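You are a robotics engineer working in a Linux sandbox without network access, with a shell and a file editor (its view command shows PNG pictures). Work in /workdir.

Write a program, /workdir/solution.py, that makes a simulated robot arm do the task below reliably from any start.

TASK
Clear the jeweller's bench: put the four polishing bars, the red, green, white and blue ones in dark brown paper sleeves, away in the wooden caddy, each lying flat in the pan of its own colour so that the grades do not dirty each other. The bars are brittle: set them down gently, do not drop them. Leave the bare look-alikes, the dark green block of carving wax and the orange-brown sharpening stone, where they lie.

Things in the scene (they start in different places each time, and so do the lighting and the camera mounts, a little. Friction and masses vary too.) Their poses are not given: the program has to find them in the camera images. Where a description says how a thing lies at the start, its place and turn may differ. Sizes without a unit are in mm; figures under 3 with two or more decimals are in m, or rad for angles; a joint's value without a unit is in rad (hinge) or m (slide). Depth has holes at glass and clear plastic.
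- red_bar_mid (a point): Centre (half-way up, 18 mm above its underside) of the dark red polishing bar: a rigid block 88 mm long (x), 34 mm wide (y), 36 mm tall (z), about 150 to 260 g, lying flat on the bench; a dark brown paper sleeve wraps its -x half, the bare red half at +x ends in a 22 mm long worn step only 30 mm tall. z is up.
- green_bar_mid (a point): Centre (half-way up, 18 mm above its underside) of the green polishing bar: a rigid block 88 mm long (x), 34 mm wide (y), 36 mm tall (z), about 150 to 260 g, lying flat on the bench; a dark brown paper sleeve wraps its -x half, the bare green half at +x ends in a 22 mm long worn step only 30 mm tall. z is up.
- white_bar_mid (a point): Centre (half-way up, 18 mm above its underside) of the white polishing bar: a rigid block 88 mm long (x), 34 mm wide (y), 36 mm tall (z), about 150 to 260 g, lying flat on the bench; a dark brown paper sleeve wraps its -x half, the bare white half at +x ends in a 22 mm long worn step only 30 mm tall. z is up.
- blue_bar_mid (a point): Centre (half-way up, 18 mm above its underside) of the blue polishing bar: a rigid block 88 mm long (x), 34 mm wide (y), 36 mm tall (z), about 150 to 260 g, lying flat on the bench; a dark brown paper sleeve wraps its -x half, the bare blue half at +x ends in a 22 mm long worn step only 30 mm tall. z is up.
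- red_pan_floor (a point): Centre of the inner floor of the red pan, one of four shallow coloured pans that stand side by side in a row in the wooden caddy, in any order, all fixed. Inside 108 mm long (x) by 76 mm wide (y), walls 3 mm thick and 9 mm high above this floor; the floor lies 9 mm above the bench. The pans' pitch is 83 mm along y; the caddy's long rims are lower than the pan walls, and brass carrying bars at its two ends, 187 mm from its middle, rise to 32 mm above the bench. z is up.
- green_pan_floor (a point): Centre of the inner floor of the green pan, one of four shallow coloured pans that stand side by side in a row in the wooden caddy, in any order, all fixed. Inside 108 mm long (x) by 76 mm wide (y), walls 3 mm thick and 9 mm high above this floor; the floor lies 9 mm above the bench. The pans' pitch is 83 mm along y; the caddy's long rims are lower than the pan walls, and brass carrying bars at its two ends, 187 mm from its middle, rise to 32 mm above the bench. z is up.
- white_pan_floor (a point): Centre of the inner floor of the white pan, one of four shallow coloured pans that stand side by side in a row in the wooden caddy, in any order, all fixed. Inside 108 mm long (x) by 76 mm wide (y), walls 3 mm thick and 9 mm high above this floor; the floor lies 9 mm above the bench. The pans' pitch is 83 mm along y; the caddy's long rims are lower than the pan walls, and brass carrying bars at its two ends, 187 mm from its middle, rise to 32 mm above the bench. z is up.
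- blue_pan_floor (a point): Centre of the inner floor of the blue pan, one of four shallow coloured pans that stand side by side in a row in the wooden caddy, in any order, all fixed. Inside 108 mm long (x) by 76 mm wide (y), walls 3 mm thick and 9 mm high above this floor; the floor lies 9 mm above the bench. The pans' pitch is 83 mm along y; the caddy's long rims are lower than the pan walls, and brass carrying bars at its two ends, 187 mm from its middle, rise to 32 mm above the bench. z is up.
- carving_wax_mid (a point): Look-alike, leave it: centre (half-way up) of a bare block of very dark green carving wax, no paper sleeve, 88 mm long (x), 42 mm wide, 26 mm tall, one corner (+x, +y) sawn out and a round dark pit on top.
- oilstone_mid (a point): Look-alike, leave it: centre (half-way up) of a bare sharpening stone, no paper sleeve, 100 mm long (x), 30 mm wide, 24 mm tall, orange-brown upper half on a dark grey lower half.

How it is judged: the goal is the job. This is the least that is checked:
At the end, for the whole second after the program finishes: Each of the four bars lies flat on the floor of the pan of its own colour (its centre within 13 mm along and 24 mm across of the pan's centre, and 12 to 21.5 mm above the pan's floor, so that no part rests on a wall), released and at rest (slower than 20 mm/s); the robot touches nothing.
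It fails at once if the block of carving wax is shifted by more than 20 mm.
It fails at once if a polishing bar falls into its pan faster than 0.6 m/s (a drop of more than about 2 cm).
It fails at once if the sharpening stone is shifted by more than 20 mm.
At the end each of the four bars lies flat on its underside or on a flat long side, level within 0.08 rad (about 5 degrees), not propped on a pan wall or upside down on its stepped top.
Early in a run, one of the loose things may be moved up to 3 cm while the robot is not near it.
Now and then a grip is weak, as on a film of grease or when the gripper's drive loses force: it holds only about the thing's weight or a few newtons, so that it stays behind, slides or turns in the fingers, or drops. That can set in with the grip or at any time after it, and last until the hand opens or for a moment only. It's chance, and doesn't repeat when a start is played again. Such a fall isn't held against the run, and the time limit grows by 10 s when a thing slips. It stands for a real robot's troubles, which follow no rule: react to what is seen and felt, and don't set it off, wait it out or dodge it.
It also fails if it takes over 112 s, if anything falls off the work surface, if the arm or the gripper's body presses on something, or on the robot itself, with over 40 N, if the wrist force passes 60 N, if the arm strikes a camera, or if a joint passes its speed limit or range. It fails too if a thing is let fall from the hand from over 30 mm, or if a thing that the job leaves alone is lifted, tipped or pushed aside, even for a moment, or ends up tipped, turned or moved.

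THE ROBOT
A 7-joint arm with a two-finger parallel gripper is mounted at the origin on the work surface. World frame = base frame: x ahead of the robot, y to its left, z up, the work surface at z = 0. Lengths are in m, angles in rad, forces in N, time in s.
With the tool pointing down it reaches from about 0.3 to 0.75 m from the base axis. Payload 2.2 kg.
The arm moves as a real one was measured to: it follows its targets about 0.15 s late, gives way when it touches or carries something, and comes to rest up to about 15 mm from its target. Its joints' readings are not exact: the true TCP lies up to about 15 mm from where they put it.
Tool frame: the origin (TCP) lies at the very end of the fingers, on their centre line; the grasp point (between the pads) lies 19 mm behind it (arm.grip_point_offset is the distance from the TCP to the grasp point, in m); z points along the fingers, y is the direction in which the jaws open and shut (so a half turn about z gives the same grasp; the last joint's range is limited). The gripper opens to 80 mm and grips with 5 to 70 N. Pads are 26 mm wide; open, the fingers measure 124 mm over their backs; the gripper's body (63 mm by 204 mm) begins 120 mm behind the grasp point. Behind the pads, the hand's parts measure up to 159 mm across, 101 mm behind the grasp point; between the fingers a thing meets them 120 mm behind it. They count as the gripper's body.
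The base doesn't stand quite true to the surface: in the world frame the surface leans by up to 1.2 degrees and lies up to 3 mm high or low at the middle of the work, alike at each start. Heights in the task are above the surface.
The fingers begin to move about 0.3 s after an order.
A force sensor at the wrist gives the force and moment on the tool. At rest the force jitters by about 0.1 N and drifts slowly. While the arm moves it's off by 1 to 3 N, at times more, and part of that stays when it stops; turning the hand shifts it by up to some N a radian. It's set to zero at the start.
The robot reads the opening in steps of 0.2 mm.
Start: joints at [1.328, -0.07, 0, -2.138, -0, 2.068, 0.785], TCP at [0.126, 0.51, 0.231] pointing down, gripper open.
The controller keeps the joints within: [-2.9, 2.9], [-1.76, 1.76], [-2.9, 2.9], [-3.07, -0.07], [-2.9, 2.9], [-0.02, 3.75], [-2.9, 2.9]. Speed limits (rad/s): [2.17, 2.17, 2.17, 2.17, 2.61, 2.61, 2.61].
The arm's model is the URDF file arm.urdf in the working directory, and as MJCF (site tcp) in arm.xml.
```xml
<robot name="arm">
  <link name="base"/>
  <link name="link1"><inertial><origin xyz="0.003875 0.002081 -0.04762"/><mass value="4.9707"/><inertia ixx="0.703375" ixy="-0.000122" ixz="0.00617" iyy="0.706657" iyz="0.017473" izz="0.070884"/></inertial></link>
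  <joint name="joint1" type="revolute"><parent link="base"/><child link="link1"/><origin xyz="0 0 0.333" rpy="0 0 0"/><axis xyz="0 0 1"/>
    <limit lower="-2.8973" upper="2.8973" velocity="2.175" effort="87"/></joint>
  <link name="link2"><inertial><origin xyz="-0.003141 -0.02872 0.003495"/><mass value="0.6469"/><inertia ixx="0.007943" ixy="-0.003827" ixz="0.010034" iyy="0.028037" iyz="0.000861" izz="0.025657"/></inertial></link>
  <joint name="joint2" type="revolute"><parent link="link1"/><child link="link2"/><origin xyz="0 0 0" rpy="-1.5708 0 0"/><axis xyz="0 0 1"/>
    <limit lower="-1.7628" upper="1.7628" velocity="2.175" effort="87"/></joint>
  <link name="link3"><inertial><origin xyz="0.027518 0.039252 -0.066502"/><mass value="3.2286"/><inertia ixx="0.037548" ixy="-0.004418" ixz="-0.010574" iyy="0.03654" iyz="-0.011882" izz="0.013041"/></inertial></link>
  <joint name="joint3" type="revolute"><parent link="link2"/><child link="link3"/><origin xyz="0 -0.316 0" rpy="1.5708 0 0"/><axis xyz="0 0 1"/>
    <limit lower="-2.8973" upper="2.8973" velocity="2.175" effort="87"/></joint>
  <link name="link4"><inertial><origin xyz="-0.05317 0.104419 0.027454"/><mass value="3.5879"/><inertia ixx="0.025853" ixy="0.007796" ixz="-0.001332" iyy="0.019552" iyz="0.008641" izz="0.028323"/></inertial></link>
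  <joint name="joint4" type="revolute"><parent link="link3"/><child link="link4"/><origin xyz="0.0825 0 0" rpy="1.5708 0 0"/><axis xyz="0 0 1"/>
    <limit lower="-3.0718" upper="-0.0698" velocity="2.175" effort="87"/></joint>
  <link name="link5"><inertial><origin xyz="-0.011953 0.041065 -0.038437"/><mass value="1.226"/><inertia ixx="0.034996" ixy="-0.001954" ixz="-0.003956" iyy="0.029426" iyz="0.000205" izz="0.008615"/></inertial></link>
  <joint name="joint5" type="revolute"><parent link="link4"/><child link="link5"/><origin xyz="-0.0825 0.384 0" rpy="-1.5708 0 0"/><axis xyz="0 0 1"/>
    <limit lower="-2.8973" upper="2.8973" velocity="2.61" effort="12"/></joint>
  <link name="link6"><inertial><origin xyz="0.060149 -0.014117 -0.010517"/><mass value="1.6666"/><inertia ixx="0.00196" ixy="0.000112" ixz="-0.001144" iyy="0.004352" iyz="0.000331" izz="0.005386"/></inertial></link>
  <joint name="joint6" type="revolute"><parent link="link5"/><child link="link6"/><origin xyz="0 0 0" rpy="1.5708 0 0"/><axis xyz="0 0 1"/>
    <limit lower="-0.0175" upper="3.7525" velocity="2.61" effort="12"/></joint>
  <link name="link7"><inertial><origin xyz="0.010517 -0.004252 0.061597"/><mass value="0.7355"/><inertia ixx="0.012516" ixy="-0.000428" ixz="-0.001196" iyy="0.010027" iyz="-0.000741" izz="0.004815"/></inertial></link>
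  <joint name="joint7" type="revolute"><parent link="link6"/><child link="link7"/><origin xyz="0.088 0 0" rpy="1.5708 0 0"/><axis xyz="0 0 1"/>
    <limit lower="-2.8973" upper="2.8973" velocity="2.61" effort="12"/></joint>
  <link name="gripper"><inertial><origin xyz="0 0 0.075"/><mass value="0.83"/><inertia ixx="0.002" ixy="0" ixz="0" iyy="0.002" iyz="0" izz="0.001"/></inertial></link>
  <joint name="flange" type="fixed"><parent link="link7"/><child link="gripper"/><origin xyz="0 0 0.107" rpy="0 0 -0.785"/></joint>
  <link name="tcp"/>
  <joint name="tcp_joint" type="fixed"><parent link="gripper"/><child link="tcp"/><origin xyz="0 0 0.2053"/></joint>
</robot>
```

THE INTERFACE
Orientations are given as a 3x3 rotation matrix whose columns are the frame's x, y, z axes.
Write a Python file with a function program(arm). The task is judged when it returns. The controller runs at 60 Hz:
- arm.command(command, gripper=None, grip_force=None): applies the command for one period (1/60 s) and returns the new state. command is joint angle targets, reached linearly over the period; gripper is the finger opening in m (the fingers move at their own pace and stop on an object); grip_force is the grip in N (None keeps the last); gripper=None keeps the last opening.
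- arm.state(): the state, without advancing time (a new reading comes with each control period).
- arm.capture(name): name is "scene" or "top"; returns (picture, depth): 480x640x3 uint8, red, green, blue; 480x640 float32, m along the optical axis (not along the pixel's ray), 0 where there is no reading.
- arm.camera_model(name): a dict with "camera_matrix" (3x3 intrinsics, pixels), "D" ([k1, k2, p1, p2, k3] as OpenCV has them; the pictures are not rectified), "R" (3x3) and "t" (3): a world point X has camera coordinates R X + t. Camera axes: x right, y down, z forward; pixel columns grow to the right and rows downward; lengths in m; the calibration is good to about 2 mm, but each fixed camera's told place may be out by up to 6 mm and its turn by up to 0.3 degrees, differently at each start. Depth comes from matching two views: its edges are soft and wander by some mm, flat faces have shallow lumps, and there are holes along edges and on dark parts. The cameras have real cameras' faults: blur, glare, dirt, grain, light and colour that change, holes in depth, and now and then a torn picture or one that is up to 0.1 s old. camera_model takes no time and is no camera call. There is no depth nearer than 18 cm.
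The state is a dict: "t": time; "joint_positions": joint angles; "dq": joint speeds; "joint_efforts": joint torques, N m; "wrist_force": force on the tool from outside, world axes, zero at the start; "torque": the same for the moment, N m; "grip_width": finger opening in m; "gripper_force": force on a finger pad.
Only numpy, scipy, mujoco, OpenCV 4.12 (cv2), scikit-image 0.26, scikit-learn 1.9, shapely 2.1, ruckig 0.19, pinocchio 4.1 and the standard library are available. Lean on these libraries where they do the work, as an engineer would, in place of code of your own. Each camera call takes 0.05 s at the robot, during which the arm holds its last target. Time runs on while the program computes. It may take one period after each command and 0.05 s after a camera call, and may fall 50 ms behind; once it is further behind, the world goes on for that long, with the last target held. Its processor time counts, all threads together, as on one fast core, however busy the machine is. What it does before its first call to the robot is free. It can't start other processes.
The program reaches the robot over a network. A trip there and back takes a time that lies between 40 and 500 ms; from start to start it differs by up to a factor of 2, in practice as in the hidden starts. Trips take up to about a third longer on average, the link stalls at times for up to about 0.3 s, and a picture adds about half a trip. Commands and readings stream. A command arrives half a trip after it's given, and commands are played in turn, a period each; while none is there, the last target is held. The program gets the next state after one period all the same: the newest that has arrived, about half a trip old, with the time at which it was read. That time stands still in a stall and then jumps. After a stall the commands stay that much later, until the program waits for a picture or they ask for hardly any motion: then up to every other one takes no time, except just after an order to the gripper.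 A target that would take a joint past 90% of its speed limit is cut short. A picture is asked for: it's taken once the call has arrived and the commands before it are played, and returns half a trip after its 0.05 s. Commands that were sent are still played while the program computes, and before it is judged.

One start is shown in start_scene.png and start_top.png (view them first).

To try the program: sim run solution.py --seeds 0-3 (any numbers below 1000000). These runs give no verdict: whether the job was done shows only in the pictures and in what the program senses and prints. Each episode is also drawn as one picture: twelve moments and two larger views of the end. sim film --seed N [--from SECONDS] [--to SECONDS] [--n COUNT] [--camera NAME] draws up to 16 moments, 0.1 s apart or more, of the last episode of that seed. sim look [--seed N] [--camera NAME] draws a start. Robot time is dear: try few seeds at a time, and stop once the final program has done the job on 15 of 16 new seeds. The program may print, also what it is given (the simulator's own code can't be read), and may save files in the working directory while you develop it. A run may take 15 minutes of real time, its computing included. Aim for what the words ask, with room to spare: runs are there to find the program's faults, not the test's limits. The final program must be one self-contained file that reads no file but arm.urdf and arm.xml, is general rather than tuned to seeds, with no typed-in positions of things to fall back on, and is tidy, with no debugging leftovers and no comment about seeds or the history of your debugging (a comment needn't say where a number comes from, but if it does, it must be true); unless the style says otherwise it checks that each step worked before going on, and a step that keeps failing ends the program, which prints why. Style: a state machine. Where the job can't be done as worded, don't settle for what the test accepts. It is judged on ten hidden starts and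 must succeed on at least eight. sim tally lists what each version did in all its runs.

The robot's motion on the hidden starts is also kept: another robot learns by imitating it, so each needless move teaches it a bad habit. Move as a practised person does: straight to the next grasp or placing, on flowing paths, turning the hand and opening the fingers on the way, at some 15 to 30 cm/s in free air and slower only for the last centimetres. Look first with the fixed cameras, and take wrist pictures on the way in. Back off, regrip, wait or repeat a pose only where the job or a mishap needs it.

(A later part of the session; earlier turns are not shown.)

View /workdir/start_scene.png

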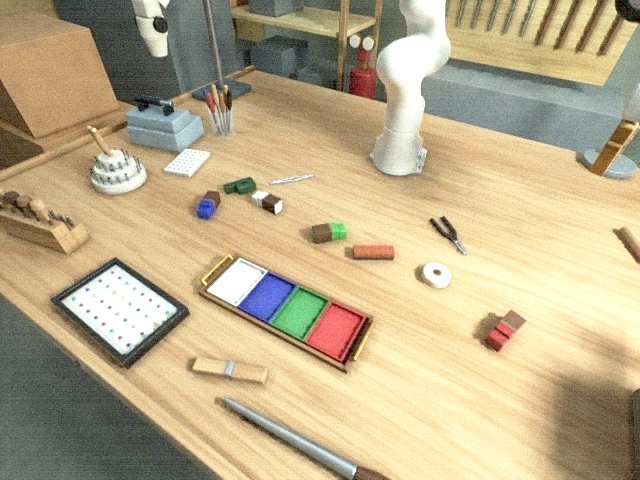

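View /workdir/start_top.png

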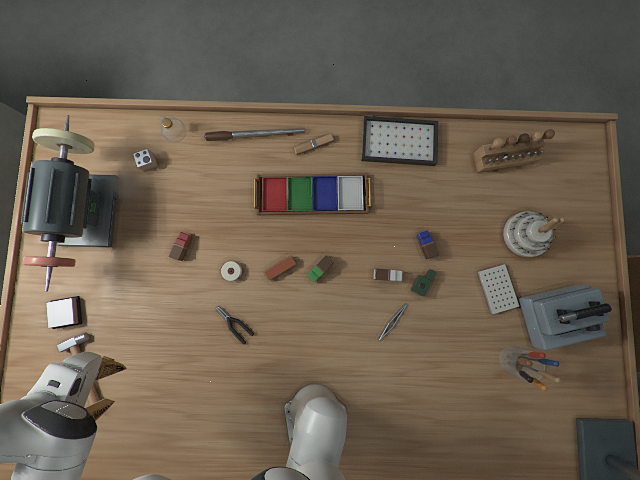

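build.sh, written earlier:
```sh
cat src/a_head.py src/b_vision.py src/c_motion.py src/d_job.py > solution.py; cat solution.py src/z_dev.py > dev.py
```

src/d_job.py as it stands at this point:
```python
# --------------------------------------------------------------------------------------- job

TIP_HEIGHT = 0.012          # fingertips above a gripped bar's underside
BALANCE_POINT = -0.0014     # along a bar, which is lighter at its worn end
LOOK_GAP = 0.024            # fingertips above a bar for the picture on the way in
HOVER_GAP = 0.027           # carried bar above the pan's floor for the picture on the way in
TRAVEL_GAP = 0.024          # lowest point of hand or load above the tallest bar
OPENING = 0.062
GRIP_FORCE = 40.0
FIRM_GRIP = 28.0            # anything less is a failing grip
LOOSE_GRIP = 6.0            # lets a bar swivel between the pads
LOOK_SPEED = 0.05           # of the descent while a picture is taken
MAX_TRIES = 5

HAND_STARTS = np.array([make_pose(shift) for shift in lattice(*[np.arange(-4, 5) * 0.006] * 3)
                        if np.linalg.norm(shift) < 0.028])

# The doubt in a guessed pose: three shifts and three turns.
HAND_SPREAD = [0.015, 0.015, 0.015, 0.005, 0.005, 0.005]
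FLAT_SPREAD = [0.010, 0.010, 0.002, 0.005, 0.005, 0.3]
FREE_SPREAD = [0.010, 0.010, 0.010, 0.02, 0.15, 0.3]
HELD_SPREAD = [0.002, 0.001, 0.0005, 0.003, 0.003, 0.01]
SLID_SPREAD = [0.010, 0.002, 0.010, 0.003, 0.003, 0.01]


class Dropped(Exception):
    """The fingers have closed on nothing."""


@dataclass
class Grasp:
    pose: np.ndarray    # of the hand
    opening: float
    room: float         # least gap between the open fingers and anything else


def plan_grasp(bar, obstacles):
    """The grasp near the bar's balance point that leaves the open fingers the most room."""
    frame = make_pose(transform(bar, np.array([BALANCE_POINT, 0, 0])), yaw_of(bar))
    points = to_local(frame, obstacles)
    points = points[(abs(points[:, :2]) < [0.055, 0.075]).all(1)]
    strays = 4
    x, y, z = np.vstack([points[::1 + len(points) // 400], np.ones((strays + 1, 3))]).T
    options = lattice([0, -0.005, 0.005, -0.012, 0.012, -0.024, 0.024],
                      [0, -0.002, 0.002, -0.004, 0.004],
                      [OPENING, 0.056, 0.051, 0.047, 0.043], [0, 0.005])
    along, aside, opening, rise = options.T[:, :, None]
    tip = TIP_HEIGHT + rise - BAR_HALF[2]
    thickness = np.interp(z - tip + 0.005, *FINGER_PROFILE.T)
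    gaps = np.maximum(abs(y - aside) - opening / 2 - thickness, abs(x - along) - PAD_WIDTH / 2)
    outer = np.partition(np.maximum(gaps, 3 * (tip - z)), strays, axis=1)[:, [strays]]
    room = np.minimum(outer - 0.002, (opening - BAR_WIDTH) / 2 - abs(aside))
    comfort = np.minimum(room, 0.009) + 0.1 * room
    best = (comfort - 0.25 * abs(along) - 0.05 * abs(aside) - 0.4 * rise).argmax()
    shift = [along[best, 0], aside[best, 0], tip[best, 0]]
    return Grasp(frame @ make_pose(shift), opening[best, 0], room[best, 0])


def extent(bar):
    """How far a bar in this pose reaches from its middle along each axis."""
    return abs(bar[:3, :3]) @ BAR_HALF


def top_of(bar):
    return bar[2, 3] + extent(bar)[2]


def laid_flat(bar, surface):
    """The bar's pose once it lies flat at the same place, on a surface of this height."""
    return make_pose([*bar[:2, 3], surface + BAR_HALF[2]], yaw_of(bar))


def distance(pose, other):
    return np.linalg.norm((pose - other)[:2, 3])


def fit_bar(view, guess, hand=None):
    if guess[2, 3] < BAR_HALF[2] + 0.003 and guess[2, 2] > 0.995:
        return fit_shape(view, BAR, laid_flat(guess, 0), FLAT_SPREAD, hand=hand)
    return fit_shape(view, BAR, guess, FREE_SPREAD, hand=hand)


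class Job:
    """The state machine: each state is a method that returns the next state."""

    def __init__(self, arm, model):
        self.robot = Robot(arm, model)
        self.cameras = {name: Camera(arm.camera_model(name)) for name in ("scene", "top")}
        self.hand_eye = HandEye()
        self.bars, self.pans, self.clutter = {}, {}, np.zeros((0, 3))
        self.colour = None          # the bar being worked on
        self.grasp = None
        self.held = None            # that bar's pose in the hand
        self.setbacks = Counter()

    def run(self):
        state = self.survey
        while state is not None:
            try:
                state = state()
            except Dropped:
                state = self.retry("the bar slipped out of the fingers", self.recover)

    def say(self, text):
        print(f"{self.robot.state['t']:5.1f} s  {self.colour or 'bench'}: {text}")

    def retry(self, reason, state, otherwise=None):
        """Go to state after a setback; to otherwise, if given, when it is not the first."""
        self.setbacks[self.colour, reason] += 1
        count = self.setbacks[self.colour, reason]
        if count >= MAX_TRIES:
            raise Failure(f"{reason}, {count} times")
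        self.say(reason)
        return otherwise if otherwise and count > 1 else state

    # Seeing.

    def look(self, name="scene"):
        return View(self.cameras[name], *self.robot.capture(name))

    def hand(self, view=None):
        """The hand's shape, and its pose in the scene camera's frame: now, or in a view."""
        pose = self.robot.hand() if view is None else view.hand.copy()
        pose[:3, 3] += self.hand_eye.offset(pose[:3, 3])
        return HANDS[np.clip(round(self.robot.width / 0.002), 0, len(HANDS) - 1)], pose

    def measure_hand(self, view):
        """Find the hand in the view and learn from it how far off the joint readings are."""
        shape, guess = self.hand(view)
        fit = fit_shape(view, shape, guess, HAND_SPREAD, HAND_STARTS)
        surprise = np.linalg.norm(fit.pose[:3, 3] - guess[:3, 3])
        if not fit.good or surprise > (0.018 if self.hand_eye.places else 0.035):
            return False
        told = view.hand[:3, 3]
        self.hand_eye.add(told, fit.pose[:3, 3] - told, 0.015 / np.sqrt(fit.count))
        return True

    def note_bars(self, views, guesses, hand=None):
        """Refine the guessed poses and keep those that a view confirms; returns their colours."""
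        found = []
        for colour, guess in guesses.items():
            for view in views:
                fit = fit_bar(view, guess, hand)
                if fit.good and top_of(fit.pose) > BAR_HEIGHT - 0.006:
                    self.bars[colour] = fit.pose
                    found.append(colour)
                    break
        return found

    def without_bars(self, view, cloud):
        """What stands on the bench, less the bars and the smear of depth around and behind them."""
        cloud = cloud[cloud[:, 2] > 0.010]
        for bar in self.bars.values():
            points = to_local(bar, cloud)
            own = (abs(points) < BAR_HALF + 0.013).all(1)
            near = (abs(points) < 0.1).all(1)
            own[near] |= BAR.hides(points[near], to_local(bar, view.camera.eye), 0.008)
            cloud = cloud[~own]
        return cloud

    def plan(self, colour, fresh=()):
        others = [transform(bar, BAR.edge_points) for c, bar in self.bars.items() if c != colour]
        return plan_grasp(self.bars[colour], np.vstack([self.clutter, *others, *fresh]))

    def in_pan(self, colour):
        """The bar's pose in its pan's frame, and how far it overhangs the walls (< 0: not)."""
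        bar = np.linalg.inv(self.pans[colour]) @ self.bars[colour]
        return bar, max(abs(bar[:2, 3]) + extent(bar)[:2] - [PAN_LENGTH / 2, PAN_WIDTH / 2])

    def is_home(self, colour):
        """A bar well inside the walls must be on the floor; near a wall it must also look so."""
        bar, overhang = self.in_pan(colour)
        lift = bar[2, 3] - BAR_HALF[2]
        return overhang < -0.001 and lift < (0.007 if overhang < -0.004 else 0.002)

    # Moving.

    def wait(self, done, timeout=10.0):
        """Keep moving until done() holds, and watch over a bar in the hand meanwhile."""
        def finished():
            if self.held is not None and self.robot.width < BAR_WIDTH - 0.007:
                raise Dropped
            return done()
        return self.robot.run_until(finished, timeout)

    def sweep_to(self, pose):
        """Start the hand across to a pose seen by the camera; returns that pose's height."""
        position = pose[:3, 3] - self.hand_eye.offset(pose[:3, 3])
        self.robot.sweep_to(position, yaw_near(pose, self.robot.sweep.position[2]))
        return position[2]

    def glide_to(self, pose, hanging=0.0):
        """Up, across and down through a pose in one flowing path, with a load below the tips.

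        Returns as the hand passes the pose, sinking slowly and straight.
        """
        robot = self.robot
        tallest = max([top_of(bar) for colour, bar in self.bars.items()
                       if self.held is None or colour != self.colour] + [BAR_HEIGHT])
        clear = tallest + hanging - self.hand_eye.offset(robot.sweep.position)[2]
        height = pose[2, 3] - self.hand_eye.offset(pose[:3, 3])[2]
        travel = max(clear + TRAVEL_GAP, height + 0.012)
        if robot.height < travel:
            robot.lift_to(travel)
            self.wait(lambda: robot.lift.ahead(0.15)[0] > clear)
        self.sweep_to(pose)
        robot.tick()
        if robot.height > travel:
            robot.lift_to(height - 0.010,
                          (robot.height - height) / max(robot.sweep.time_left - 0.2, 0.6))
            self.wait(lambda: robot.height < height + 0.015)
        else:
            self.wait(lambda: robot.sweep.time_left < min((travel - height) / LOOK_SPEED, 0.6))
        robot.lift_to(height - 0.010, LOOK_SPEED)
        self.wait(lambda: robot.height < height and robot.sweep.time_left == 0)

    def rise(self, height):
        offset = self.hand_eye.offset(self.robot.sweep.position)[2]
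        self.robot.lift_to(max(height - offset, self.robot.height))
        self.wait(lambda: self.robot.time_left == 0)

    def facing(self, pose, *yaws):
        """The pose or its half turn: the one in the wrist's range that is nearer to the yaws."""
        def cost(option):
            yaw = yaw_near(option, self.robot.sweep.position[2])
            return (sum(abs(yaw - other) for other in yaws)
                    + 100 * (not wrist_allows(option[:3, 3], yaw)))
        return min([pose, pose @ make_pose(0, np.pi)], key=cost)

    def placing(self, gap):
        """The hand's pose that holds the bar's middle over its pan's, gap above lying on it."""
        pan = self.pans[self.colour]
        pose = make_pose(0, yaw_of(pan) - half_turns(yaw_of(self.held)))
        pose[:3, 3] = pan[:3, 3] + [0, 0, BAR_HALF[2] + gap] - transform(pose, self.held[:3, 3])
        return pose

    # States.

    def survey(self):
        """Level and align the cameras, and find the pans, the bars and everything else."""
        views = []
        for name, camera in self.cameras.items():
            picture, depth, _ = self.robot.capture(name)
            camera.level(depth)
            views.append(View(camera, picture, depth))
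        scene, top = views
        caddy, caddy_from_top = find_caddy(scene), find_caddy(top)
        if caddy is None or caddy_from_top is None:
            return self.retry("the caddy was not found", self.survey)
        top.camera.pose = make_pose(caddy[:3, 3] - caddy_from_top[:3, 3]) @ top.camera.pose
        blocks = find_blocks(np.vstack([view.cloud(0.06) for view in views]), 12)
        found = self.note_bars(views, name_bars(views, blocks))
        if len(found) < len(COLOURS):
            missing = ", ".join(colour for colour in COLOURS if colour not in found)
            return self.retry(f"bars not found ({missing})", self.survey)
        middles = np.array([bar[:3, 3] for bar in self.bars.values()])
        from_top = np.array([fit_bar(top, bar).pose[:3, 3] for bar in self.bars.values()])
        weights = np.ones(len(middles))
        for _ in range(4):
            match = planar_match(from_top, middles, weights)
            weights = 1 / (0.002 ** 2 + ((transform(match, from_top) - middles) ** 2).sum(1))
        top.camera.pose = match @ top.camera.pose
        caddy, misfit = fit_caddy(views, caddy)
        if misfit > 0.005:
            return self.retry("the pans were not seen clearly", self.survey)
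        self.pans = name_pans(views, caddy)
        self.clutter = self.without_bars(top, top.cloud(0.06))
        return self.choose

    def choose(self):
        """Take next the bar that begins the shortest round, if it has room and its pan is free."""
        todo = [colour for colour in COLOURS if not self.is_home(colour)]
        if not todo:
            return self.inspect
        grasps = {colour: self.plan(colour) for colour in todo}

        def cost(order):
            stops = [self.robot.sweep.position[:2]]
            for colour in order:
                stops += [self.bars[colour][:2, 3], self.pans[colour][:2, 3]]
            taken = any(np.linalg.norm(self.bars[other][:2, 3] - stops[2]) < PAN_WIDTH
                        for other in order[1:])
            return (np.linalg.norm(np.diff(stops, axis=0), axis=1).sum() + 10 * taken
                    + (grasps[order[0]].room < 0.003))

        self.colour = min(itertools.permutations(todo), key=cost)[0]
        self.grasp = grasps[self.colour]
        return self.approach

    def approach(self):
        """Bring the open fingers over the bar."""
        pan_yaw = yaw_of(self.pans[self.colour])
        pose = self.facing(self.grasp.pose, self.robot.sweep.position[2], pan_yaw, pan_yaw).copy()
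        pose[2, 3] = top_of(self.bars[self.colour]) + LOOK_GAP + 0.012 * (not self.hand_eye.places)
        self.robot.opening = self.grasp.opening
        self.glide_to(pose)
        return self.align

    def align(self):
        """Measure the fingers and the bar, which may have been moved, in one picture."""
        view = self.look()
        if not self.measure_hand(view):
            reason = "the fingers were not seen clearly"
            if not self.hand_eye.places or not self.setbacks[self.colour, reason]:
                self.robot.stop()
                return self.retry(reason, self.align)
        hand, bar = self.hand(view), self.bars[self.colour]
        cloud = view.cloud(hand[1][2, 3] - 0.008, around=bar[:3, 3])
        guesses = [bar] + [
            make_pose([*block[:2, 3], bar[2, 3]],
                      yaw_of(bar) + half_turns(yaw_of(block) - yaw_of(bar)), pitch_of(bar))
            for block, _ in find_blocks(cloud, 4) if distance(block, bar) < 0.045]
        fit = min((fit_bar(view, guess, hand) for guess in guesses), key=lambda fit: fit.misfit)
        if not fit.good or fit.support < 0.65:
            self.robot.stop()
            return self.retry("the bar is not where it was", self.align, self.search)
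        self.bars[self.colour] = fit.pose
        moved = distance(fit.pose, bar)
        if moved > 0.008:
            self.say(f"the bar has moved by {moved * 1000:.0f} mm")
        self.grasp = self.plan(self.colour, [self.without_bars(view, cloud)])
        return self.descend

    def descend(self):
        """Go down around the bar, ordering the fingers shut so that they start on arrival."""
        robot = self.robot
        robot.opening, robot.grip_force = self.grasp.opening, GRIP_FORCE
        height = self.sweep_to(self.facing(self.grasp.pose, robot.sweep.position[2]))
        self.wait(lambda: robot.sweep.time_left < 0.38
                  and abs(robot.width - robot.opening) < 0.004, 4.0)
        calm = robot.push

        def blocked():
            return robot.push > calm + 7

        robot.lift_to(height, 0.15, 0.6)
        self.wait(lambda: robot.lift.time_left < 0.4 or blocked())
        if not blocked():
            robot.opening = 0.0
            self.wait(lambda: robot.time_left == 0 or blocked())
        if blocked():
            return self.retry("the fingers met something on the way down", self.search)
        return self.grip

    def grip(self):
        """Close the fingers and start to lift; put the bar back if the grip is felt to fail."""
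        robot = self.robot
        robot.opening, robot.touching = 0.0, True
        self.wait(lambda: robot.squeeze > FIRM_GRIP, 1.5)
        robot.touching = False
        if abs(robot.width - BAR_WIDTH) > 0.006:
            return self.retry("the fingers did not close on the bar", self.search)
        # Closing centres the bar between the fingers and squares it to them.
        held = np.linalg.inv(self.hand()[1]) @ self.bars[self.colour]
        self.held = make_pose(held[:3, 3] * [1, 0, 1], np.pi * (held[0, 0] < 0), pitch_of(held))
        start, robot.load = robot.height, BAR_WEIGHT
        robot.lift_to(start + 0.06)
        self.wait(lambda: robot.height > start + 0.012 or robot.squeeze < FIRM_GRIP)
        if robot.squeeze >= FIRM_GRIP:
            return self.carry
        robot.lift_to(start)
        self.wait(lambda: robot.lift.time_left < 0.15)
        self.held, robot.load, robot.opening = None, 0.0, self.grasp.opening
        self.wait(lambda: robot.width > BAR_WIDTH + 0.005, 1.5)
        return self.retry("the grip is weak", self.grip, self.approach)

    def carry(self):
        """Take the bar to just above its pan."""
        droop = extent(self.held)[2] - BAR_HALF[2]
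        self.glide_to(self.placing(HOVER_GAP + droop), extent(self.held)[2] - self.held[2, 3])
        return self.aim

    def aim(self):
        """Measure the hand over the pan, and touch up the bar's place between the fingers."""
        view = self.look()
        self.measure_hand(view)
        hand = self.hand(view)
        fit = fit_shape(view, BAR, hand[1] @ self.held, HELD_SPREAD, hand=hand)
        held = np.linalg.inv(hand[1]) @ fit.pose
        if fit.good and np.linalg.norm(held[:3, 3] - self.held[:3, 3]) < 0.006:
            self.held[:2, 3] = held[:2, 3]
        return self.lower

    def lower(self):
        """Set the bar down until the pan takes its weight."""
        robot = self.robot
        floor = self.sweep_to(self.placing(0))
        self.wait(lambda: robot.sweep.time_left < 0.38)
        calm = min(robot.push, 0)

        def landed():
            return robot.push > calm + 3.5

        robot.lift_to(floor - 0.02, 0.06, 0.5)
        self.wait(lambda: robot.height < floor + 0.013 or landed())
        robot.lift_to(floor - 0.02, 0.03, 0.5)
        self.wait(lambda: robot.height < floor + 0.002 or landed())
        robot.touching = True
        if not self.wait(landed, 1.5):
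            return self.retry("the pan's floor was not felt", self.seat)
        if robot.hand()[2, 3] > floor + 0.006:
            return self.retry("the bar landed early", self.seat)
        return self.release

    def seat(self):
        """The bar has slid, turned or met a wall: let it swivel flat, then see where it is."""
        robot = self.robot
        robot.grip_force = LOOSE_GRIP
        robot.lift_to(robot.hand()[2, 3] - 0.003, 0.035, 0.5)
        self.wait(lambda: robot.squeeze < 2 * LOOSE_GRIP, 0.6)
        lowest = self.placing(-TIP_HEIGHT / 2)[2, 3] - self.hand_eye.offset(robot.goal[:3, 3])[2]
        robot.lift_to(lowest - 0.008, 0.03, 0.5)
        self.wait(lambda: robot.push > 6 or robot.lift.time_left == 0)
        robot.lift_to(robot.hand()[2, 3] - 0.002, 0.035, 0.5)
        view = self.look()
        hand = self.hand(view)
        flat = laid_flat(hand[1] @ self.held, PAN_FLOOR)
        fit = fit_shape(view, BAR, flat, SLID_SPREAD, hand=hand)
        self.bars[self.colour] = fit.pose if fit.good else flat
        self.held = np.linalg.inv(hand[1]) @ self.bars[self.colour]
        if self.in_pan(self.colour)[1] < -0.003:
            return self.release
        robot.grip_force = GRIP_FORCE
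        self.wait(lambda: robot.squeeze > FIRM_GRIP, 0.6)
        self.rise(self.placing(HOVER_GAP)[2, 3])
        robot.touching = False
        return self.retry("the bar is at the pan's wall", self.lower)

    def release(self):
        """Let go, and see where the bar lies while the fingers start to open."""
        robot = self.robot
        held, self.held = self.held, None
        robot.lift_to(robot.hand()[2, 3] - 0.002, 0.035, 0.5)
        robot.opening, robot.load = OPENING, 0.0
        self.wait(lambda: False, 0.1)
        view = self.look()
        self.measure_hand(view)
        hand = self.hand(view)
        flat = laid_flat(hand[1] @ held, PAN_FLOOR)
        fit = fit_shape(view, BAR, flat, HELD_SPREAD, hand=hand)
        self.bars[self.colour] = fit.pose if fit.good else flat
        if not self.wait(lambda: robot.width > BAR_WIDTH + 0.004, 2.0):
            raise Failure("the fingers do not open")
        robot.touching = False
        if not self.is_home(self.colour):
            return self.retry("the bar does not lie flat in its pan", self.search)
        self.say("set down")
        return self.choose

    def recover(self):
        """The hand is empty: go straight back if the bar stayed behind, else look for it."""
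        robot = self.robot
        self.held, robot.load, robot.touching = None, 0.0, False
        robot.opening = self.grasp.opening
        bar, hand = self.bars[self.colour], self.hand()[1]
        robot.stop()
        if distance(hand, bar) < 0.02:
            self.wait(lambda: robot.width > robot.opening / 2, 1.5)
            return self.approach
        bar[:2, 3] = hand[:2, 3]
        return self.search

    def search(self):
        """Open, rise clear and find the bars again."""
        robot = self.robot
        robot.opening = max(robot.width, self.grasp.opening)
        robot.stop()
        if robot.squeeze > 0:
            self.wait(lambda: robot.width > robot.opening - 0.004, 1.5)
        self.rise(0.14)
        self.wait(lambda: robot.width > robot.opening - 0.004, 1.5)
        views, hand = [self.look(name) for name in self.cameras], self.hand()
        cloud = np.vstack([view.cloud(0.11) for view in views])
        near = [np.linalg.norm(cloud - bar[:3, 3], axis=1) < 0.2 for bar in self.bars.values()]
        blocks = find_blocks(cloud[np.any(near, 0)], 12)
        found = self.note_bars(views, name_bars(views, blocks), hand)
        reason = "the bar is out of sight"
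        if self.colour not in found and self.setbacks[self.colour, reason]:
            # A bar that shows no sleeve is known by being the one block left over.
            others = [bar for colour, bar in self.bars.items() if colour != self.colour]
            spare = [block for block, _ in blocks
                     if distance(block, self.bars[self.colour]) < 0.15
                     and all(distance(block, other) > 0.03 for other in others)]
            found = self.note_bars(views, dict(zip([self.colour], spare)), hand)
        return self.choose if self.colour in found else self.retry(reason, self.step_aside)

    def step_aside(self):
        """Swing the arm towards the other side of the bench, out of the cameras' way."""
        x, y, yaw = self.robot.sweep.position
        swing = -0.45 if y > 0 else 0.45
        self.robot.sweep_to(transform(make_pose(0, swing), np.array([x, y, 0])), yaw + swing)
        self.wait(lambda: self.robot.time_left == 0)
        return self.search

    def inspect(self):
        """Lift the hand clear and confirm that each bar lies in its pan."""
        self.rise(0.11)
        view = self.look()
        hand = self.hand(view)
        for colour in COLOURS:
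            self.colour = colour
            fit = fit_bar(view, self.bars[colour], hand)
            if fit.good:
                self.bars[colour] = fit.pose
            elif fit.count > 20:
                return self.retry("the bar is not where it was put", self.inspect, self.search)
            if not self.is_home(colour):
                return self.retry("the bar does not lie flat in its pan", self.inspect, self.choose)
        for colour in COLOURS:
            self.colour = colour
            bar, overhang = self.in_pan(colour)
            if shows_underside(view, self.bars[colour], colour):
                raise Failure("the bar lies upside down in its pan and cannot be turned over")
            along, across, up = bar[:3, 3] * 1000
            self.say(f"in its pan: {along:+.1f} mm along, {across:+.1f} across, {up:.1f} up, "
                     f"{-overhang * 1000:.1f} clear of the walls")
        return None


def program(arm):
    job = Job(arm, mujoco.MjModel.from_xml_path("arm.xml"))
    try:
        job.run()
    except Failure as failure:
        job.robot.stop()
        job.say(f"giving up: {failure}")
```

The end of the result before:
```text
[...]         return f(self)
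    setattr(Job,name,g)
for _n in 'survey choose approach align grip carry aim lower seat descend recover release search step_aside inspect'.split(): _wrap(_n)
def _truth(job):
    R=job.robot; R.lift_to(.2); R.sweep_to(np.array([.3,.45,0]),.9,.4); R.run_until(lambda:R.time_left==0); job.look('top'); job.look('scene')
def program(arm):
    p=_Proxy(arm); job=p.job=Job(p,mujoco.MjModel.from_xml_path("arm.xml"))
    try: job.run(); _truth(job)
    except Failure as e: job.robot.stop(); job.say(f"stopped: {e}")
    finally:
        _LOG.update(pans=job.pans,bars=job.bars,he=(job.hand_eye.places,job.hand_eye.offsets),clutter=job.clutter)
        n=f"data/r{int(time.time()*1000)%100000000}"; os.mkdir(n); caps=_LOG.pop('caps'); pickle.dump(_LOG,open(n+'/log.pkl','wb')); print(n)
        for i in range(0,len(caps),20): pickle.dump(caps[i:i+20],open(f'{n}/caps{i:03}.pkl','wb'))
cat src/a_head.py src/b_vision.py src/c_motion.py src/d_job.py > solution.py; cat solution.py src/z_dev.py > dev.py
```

```bash
cd /workdir && python - <<'E'
import re
p='src/d_job.py'; s=open(p).read()
old="""        fit = min((fit_bar(view, guess, hand) for guess in guesses), key=lambda fit: fit.misfit)
"""
new="""        fit = max((fit_bar(view, guess, hand) for guess in guesses),
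                  key=lambda fit: fit.support - fit.misfit)
"""
assert old in s; s=s.replace(old,new)
a=s.index('    def grip(self):'); b=s.index('    def carry(self):')
s=s[:a]+'''    def grip(self):
        """Close the fingers, and check that they hold the bar firmly."""
        robot = self.robot
        robot.opening, robot.touching = 0.0, True
        firm = self.wait(lambda: robot.squeeze > FIRM_GRIP, 1.5)
        robot.touching = False
        if abs(robot.width - BAR_WIDTH) > 0.006:
            return self.retry("the fingers did not close on the bar", self.search)
        if not firm:
            robot.opening = self.grasp.opening
            self.wait(lambda: robot.width > BAR_WIDTH + 0.005, 1.5)
            return self.retry("the grip is weak", self.grip, self.approach)
        # Closing centres the bar between the fingers and squares it to them.
        held = np.linalg.inv(self.hand()[1]) @ self.bars[self.colour]
        self.held = make_pose(held[:3, 3] * [1, 0, 1], np.pi * (held[0, 0] < 0), pitch_of(held))
        robot.load = BAR_WEIGHT
        return self.carry

'''+s[b:]
old="""        self.pans = name_pans(views, caddy)
"""
new="""        caddy[:2, 3] += SLANT_BIAS * unit(caddy[:2, 3] - scene.camera.eye[:2])
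        self.pans = name_pans(views, caddy)
"""
assert old in s; s=s.replace(old,new)
old="MAX_TRIES = 5\n"
s=s.replace(old,"SLANT_BIAS = 0.003          # beside a bar, a pan seems this much too near the scene camera\n"+old)
open(p,'w').write(s)
E
sh build.sh; cat truth.py; ls -t data | head; python - <<'E'
import pickle,glob,os,numpy as np
d=sorted(glob.glob('/workdir/data/r*'),key=os.path.getmtime)[-1]
L=pickle.load(open(d+'/log.pkl','rb'))
m=L['scene']; print(-np.array(m['R']).T@m['t']); print({c:(p[:3,3].round(3),np.arctan2(p[1,0],p[0,0]).round(2)) for c,p in L['pans'].items()})
E
```

```text
from rv import *
A=[]
for n in sys.argv[1:]:
    L=load(n); c=Camera(L['top']); nm,sh,_,_,c.pose=L['caps'][-2]
    if nm!='top': continue
    v=View(c,*sh); v0=View(c,*L['caps'][1][1]); out=[]
    def edge(view,pose,x0,z,w):
        xs=x0+np.arange(-.011,.0111,.00025); P=transform(pose,lattice(xs,np.linspace(-w,w,9),[z]).reshape(len(xs),9,3)); t=view.sample(view.tones,P)[0].mean(1)[:,1:]
        g=np.linalg.norm(gaussian_filter1d(t,6,axis=0,order=1),axis=1); return xs[g.argmax()]
    pc=np.median([(edge(v0,p,.057,.009,.025)+edge(v0,p,-.057,.009,.025))/2 for p in L['pans'].values()])
    for k,b in L['bars'].items():
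        p=L['pans'][k]; l=np.linalg.inv(p)@b; s=-np.sign(l[0,0]); e=edge(v,p@make_pose([0,l[1,3],0]),l[0,3]+s*.044,.036,.009)-s*.044
        out.append((s,(e-pc)*1000,l[0,3]*1000)); A.append(out[-1])
    print(n,round(pc*1000,1),np.array(out).ravel())
A=np.array(A)
for s in (1,-1): w=A[:,0]==s; print(s,w.sum(),A[w,1:].mean(0),A[w,1:].std(0),np.median(A[w,1]-A[w,2]))
r21674950
r21643576
r21641357
r21634116
r21478346
r21459525
r20997615
r20944507
r20939873
r20636209
[0.99045671 0.32828865 0.65058798]
{'red': (array([0.666, 0.163, 0.009]), np.float64(0.08)), 'green': (array([ 0.679, -0.003,  0.009]), np.float64(0.08)), 'white': (array([0.673, 0.08 , 0.009]), np.float64(0.08)), 'blue': (array([ 0.686, -0.086,  0.009]), np.float64(0.08))}
```

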